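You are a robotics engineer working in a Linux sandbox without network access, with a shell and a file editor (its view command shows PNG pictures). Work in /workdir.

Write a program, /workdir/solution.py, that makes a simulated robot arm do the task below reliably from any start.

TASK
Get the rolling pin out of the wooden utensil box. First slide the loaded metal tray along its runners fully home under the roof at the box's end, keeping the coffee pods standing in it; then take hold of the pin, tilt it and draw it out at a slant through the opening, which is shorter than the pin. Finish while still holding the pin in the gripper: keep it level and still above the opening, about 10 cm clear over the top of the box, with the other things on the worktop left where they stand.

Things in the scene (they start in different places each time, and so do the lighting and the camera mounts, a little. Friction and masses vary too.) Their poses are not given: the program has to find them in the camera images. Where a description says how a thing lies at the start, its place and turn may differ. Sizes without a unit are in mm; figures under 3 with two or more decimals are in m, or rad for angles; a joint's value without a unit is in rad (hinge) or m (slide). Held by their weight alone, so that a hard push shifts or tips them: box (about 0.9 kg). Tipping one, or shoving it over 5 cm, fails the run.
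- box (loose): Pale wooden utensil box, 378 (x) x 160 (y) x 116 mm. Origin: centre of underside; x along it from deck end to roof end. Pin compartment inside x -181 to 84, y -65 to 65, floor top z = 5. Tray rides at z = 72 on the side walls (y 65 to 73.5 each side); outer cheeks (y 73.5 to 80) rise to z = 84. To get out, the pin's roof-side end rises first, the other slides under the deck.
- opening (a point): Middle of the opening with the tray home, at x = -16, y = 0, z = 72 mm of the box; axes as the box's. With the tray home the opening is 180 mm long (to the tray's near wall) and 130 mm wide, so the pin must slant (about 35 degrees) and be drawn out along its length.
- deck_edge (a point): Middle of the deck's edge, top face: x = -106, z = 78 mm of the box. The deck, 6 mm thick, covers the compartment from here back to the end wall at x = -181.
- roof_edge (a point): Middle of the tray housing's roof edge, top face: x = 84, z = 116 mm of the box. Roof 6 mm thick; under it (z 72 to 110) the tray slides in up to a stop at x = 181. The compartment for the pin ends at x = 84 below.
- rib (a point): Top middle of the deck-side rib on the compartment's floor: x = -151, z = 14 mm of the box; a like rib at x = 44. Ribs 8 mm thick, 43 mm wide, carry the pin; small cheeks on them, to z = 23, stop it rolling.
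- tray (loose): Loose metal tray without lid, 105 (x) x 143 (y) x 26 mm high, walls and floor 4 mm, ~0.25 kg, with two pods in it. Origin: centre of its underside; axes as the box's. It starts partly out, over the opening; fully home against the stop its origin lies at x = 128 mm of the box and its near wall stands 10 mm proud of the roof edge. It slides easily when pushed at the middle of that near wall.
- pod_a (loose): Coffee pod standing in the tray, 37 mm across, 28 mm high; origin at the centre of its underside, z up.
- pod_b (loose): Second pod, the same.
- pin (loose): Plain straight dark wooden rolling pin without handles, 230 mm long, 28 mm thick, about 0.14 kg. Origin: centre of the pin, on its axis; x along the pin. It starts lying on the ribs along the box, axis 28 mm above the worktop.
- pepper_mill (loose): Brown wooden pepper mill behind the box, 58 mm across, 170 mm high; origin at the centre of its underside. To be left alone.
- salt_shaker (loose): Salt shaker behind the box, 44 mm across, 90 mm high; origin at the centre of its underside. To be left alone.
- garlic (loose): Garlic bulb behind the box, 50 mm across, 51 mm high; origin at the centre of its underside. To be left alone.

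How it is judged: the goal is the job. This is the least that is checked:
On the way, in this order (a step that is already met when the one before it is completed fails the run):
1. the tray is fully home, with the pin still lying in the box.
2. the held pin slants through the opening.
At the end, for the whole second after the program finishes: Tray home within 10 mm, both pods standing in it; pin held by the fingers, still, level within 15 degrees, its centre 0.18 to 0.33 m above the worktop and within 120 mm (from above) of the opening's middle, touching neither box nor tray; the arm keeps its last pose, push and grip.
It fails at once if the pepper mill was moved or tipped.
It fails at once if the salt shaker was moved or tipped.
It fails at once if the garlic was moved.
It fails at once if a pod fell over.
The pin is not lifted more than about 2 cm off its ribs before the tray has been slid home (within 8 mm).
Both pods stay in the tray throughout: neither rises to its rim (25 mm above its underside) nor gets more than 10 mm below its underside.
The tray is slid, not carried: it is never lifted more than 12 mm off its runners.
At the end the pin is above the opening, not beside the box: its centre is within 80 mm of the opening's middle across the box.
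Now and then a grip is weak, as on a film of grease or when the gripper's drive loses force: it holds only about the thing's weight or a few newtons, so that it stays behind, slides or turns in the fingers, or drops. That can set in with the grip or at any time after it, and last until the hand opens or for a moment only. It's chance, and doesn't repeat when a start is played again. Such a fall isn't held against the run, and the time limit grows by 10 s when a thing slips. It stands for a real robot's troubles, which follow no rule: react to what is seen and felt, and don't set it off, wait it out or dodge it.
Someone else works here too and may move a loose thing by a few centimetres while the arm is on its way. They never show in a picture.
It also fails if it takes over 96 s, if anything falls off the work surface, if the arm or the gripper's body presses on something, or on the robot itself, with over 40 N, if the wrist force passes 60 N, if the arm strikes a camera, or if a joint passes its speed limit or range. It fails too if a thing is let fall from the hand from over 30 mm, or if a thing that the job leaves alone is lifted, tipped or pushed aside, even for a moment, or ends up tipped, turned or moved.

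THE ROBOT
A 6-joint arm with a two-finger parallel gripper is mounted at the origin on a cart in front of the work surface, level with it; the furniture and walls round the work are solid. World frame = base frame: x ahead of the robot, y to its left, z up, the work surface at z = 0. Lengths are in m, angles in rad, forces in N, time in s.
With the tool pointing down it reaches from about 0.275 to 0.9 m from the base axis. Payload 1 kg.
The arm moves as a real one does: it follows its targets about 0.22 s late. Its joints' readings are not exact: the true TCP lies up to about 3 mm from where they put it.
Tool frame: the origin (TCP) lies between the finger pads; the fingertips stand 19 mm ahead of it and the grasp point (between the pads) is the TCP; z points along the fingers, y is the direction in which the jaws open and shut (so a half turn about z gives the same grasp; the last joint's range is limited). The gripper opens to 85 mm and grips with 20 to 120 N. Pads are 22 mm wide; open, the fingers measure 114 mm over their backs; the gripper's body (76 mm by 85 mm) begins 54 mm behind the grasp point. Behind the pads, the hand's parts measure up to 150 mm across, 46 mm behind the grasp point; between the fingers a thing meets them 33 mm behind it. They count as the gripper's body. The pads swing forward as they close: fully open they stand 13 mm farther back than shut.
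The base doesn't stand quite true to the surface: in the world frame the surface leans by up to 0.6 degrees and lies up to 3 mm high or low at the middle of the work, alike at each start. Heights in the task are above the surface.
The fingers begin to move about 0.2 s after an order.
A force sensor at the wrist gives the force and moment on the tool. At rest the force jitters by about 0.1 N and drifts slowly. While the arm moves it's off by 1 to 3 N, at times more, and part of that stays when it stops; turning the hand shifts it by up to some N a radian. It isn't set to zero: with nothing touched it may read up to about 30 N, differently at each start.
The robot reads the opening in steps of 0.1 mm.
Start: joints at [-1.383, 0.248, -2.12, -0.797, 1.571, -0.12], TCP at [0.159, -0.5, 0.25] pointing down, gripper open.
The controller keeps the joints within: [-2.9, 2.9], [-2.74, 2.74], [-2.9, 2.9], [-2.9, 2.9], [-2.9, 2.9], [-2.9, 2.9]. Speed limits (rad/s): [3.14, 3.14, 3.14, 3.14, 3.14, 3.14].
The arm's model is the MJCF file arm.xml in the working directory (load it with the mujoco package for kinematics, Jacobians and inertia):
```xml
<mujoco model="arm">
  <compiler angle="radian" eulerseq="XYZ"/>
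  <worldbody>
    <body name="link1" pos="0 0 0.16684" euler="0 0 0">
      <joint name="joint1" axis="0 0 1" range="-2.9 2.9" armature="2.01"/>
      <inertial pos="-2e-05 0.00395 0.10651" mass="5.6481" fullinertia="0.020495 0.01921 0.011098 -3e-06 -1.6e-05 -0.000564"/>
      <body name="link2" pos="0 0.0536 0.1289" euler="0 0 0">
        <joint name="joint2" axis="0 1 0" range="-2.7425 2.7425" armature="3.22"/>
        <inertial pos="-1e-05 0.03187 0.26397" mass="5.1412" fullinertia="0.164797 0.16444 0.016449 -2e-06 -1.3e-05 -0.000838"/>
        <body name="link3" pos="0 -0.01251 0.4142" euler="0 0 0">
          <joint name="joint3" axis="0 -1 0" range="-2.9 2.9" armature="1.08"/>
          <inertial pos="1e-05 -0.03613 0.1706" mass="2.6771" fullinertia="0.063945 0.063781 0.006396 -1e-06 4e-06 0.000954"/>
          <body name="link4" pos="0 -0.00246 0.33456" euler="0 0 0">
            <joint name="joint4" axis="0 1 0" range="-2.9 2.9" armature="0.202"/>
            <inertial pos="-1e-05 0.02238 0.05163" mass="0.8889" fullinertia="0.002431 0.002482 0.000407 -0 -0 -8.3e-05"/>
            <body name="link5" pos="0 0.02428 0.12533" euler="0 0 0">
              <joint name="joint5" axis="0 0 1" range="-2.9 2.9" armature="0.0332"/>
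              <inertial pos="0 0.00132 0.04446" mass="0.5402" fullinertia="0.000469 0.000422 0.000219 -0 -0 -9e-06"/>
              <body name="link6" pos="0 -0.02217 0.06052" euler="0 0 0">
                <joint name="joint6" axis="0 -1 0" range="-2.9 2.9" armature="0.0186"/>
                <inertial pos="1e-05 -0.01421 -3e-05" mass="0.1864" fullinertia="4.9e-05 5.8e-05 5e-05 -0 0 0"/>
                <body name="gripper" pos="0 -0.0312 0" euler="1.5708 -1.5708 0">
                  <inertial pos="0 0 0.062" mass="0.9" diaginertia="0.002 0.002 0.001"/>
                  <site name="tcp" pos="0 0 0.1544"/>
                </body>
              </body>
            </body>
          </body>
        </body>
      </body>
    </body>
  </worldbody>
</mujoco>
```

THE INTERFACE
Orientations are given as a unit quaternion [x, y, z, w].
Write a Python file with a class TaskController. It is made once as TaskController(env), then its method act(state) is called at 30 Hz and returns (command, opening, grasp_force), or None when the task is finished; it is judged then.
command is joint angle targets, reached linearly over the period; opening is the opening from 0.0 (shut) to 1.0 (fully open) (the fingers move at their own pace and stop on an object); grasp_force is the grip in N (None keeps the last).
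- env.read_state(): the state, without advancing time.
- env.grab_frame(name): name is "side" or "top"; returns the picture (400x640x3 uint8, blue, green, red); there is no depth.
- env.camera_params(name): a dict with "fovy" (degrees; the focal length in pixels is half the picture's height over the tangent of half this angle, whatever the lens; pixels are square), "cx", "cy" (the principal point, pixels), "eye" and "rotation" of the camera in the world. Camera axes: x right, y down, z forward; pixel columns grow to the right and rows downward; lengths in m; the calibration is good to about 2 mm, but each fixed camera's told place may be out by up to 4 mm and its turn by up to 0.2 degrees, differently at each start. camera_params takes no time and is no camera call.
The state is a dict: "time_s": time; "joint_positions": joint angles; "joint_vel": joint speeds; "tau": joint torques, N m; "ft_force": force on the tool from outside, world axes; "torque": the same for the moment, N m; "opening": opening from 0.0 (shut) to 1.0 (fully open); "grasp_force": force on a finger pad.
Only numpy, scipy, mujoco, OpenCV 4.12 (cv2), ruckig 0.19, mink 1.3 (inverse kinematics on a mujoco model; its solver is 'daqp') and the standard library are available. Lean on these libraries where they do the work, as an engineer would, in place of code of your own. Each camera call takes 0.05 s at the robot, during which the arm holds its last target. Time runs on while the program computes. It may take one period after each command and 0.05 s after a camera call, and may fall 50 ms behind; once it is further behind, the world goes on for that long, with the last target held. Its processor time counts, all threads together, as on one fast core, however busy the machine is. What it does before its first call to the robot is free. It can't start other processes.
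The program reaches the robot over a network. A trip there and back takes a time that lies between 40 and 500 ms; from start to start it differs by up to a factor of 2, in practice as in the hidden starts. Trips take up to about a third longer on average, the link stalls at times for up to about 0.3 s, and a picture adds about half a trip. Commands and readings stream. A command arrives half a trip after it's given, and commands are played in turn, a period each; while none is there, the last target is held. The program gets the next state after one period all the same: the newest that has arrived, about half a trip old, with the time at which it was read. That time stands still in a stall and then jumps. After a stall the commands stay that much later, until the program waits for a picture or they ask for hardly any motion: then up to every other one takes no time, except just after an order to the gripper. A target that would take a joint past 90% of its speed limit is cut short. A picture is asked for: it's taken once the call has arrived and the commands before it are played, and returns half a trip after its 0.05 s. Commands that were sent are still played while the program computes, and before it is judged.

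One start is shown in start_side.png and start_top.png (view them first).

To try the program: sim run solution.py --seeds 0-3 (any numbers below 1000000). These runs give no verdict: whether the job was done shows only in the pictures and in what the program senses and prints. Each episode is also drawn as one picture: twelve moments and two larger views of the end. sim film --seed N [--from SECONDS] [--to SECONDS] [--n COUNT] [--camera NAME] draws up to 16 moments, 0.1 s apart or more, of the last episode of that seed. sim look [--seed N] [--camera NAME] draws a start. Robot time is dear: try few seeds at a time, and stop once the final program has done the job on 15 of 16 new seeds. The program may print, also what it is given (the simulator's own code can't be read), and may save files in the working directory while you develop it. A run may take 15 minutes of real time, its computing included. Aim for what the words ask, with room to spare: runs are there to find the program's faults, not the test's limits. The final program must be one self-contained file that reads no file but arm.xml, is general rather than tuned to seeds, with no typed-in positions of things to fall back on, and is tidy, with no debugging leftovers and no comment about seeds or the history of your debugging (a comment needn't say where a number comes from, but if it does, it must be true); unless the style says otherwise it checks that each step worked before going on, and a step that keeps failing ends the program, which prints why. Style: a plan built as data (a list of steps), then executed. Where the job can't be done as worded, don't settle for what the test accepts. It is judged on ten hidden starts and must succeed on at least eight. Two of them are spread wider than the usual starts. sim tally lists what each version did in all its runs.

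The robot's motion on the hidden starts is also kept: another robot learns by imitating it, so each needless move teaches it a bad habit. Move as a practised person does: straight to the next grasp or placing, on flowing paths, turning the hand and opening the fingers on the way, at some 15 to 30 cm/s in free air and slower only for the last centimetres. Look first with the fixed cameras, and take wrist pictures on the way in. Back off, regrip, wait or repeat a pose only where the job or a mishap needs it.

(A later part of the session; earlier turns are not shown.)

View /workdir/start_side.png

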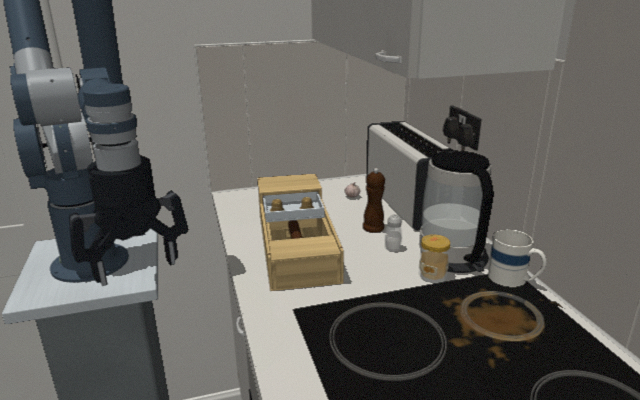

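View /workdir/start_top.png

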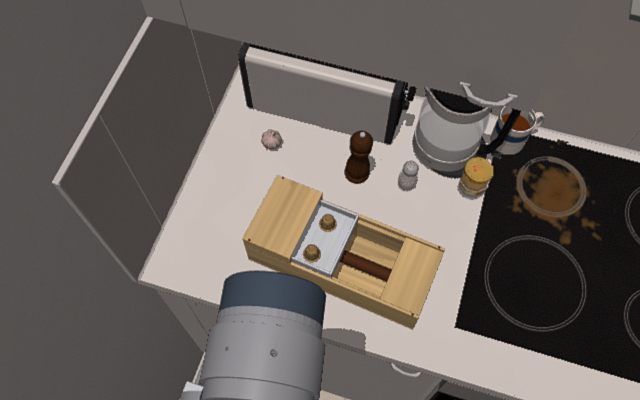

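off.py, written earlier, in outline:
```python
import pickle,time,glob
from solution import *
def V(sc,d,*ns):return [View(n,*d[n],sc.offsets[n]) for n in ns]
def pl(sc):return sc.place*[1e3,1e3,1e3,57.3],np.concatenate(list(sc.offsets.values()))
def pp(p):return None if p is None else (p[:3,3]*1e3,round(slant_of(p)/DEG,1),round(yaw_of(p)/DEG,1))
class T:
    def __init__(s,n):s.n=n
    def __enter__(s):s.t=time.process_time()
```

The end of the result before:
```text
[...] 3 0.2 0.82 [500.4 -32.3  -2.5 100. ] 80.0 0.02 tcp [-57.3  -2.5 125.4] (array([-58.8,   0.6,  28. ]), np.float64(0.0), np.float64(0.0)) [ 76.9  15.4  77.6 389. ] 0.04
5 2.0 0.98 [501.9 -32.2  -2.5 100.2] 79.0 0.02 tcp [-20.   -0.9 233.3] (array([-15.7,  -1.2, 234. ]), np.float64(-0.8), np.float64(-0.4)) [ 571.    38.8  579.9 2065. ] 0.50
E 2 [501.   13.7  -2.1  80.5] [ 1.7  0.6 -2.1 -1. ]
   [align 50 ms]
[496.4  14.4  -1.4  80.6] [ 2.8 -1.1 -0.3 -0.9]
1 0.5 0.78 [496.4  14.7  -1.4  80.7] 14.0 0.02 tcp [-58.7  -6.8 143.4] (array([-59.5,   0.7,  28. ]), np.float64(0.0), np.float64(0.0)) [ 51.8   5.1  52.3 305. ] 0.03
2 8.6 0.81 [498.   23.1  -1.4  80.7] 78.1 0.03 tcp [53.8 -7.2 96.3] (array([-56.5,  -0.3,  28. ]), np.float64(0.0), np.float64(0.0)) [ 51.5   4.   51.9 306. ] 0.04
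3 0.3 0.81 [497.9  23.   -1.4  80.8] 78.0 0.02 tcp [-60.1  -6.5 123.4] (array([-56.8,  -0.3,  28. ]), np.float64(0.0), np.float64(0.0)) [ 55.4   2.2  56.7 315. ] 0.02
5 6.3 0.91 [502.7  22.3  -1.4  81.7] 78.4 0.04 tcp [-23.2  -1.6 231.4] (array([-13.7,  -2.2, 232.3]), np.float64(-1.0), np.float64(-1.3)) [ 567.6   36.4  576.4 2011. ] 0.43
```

```bash
cd /workdir; cat > ov.py <<'E'
from off import *
rows=[]
for k in range(3):
    S,log,x=pickle.load(open(f'data/e{k}.pkl','rb'));r=[]
    for j,n in((3,'top'),(5,'top'),(3,'side')):
        v=View(n,*S[j][n],np.zeros(2));W=arm.tool(S[j]['st']['joint_positions'])
        c=v.project(W[:3,3]-W[:3,2]*.1).astype(int)-[50,55];im=cv2.resize(S[j][n][0][c[1]:c[1]+100,c[0]:c[0]+100],None,fx=6,fy=6,interpolation=cv2.INTER_CUBIC);im=(255*(im/255)**.6).astype('u1')
        a=np.linspace(0,2*np.pi,24)
        P=[np.c_[a*0,a*0,-a*.04],np.c_[.029*np.cos(a),.029*np.sin(a),a*0-.245],np.c_[.0375*np.cos(a),.0375*np.sin(a),a*0-.15]]
        w=S[j]['st']['opening']*.0425
        P.append(np.array(list(product((-.011,.011),(-w,w),(.015,-.022)))))
        for q in v.project(apply(W,np.vstack(P))):cv2.circle(im,tuple(((q-c+.5)*6).astype(int).tolist()),2,(0,255,0),-1)
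        r.append(im)
    rows.append(np.hstack(r))
cv2.imwrite('pics/c.png',np.vstack(rows))
E
python3 ov.py
```

View /workdir/pics/c.png

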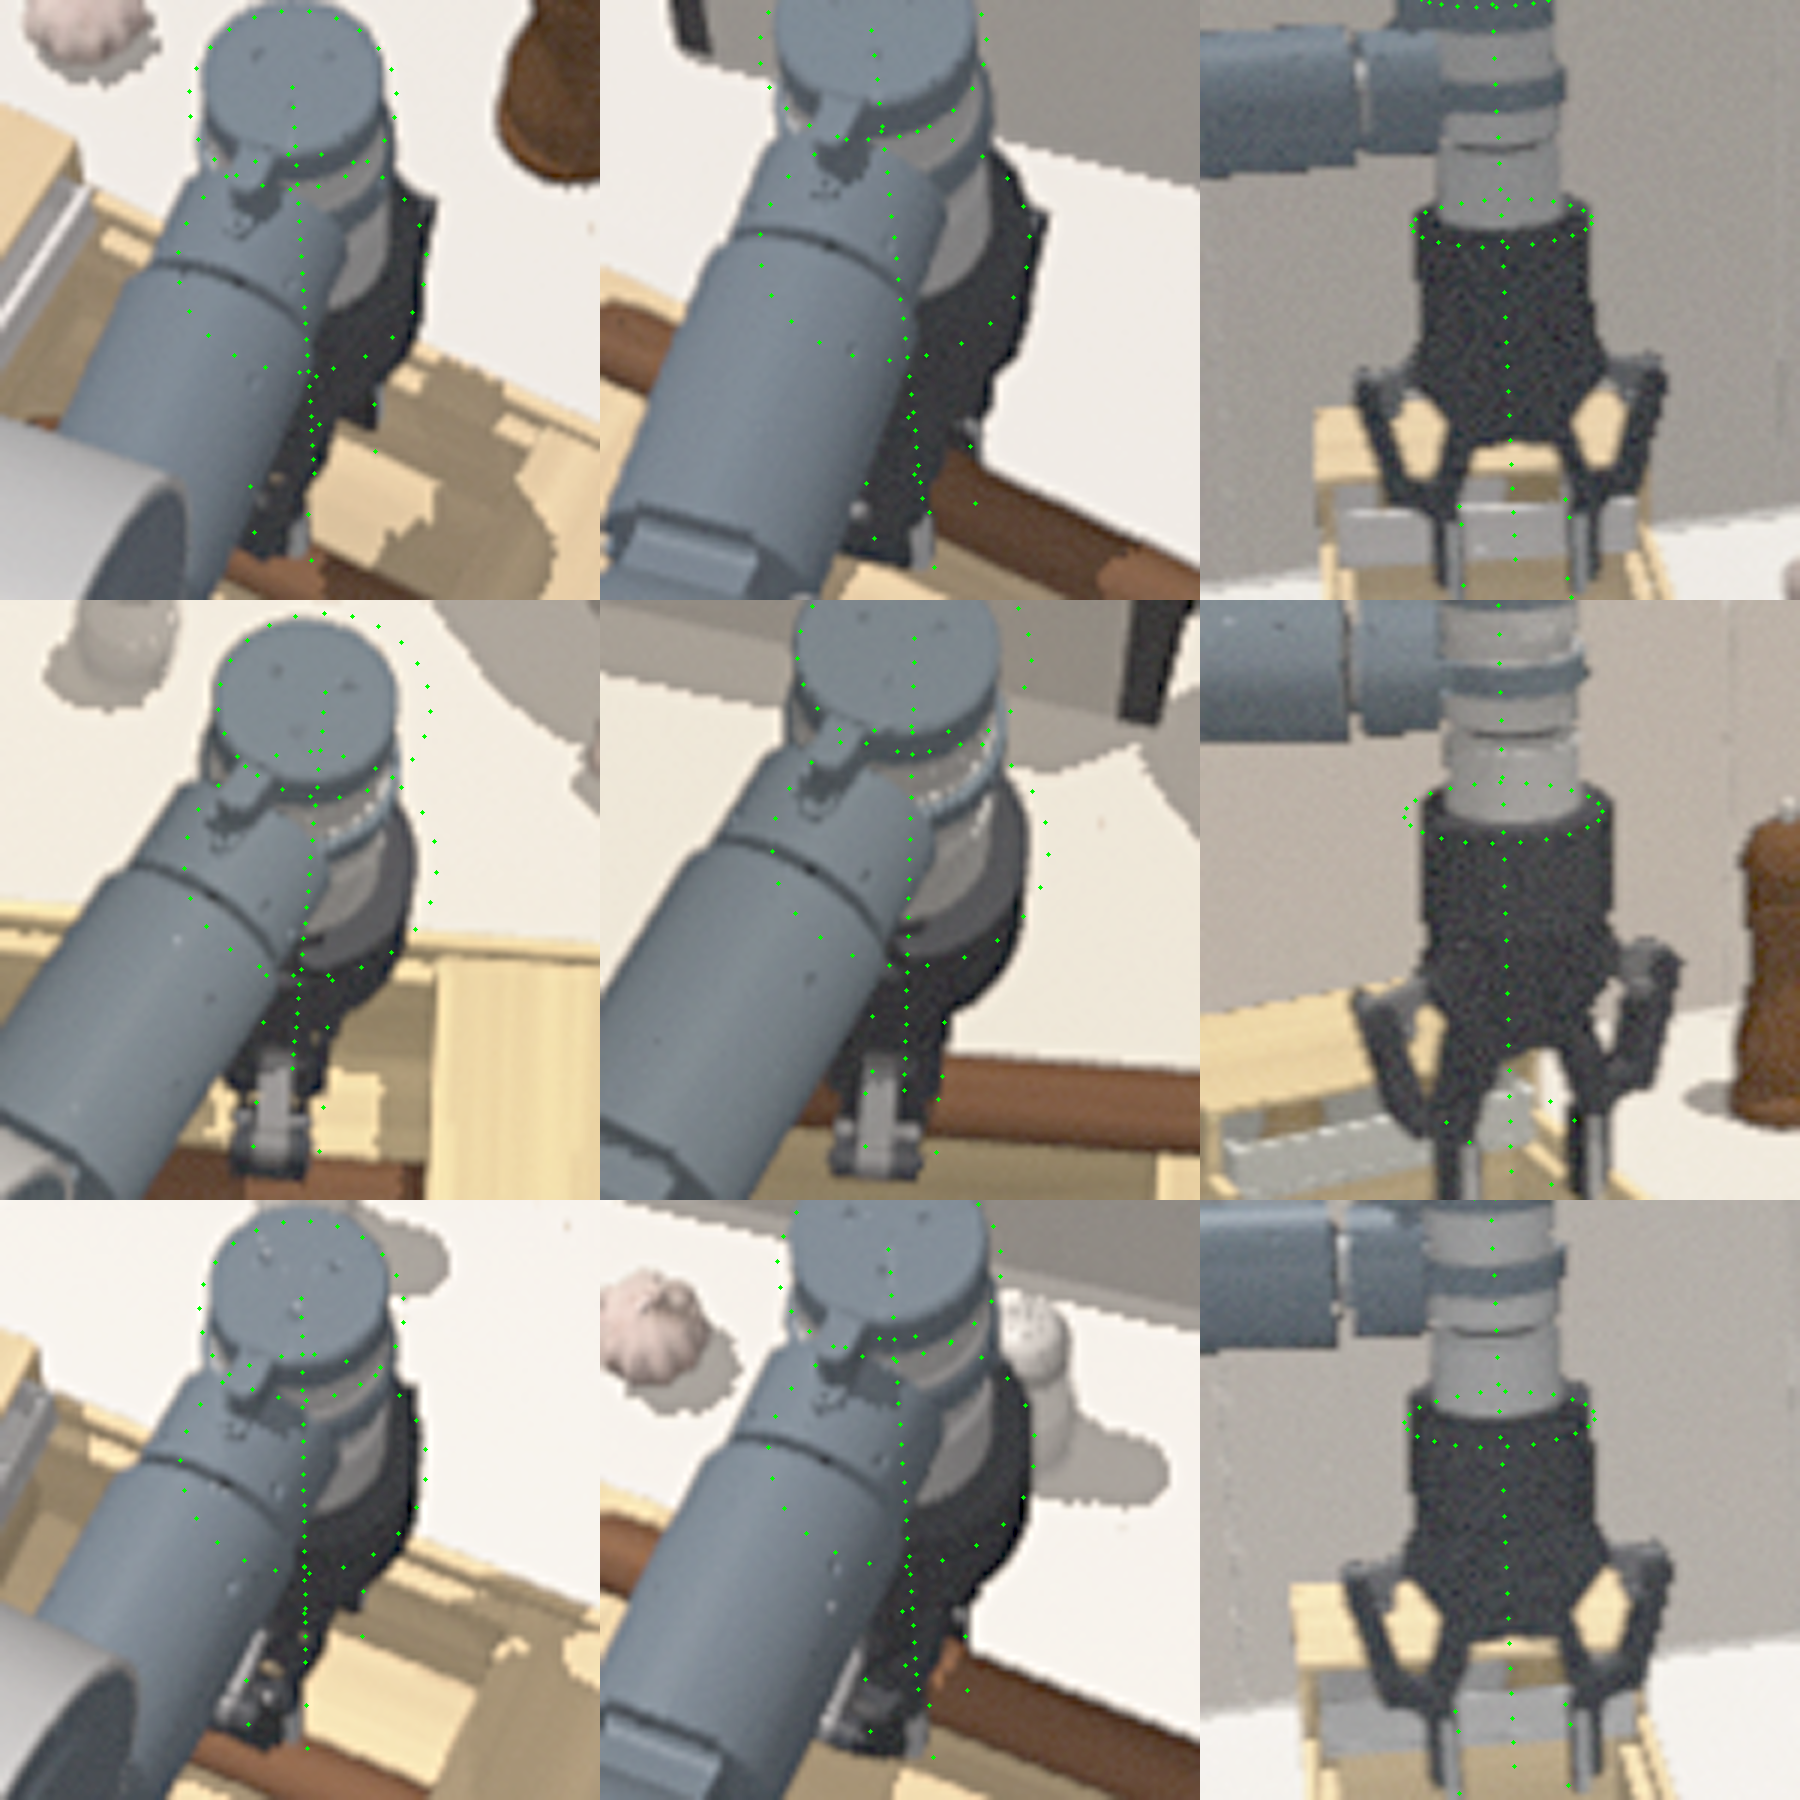

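```bash
cd /workdir; export OMP_NUM_THREADS=1 OPENBLAS_NUM_THREADS=1; cat > nu.py <<'E'
from off import *
np.set_printoptions(precision=2)
for i in range(6):
    d=pickle.load(open(f'data/s{i}.pkl','rb'));sc=Scene();vs=V(sc,d,'top','side');sc.survey(vs)
    seen=[sc._silhouette(v,sc.place,2) for v in vs]
    for mode in('bias','zoom','both','tilt'):
        def res(x):
            box=pose(x[:3]*MM,x[12]*DEG*(mode=='tilt'),x[3]*DEG,x[13]*DEG*(mode=='tilt'));r=[]
            for j,(v,(P,f,n,_)) in enumerate(zip(vs,seen)):
                v.offset=x[4+2*j:6+2*j];u=v.project(apply(box,P));c=u.mean(0)
                if mode in('zoom','both'):u=c+(u-c)*(1+x[10+j]/100)
                r.append(((u-f)*n).sum(1)+x[8+j]*(mode!='zoom'))
            r=np.concatenate(r);res.r=r
            return np.r_[r/(1+(r/.7)**2)**.35,x[4:8]/1.5,x[2]/2,x[8:]*.1]
        x=least_squares(res,np.r_[sc.place*[1e3,1e3,1e3,57.3],np.zeros(10)]).x;print(i,mode,x,np.median(abs(res.r)).round(3))
E
python3 nu.py
```

```text
0 bias [519.37  73.1    0.36  78.63  -0.62  -1.07  -1.39  -0.09  -0.37  -0.42   0.     0.     0.     0.  ] 0.24
0 zoom [520.5   74.78  -0.93  78.66  -0.04  -0.78  -1.6   -0.14   0.     0.    -0.24  -0.87   0.     0.  ] 0.232
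0 both [520.65  75.55   0.    78.6    0.24  -0.28  -1.75   0.01  -0.76  -1.44   0.66   2.94   0.     0.  ] 0.203
0 tilt [519.06  75.67   1.21  78.74   0.46  -0.76  -1.1    0.37  -0.41  -0.56   0.    -0.     0.59  -0.01] 0.215
1 bias [519.01  49.15   0.79  91.7   -0.9   -0.92   0.87   0.42  -0.34  -0.7    0.     0.     0.     0.  ] 0.229
1 zoom [521.34  51.6   -1.32  91.75  -0.22  -0.3    0.42   0.17  -0.    -0.     0.07  -1.3    0.     0.  ] 0.293
1 both [521.11  51.91  -0.44  91.63  -0.02   0.11   0.17   0.46  -1.07  -1.95   1.37   3.3    0.     0.  ] 0.193
1 tilt [519.44  51.04   1.25  91.89  -0.21  -0.5    0.82   0.79  -0.35  -0.82   0.    -0.     0.48  -0.18] 0.187
2 bias [500.65 -41.58  -0.07  99.88  -2.42   0.34   1.35   0.71  -0.45  -0.37   0.     0.     0.     0.  ] 0.298
2 zoom [502.06 -38.83  -1.68  99.98  -1.35   0.79   1.19   0.68   0.     0.    -0.17  -0.33   0.     0.  ] 0.293
2 both [501.93 -37.56  -0.89  99.76  -0.79   1.2    1.15   1.14  -1.1   -1.46   1.15   2.78   0.     0.  ] 0.202
2 tilt [501.06 -38.7    0.39 100.15  -1.34   0.86   1.42   1.28  -0.43  -0.48  -0.     0.     0.55  -0.15] 0.223
3 bias [499.04   9.77  -0.56  80.45  -0.3   -0.37  -1.84  -1.22  -0.59  -0.32   0.     0.     0.     0.  ] 0.252
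3 zoom [499.21  10.89  -0.47  80.45  -0.08  -0.29  -1.71  -0.95   0.     0.    -1.06  -0.57   0.     0.  ] 0.242
3 both [498.61  11.9    0.41  80.44   0.45  -0.24  -1.7   -0.73  -0.12  -1.27  -0.98   2.57   0.     0.  ] 0.199
3 tilt [498.58  12.81   0.09  80.56   0.92  -0.18  -1.61  -0.69  -0.6   -0.46   0.    -0.     0.63   0.2 ] 0.23
4 bias [539.82  49.33  -0.3   79.96  -1.31   0.43   0.09  -0.33  -0.59  -0.25   0.     0.     0.     0.  ] 0.242
4 zoom [540.6   51.05  -1.02  80.03  -0.61   0.59  -0.01  -0.26   0.     0.    -0.59  -0.27   0.     0.  ] 0.298
4 both [540.84  51.76  -0.14  79.96  -0.35   1.13  -0.16   0.01  -0.75  -1.5    0.28   3.45   0.     0.  ] 0.181
4 tilt [539.75  51.92   0.47  80.15  -0.27   0.8    0.24   0.13  -0.61  -0.43   0.     0.     0.63   0.22] 0.19
5 bias [448.97  92.73   0.91  84.7   -0.06   0.22  -1.1   -1.15  -0.6   -0.29   0.     0.     0.     0.  ] 0.236
5 zoom [449.59  93.55   0.07  84.8    0.23   0.35  -1.15  -1.26   0.    -0.    -0.57  -0.61   0.     0.  ] 0.261
5 both [450.01  94.08   0.48  84.82   0.33   0.67  -1.44  -1.09  -1.18  -0.95   0.78   1.74   0.     0.  ] 0.243
5 tilt [449.2   94.69   1.47  84.91   0.7    0.59  -1.09  -0.8   -0.63  -0.52  -0.    -0.     0.54   0.11] 0.254
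```

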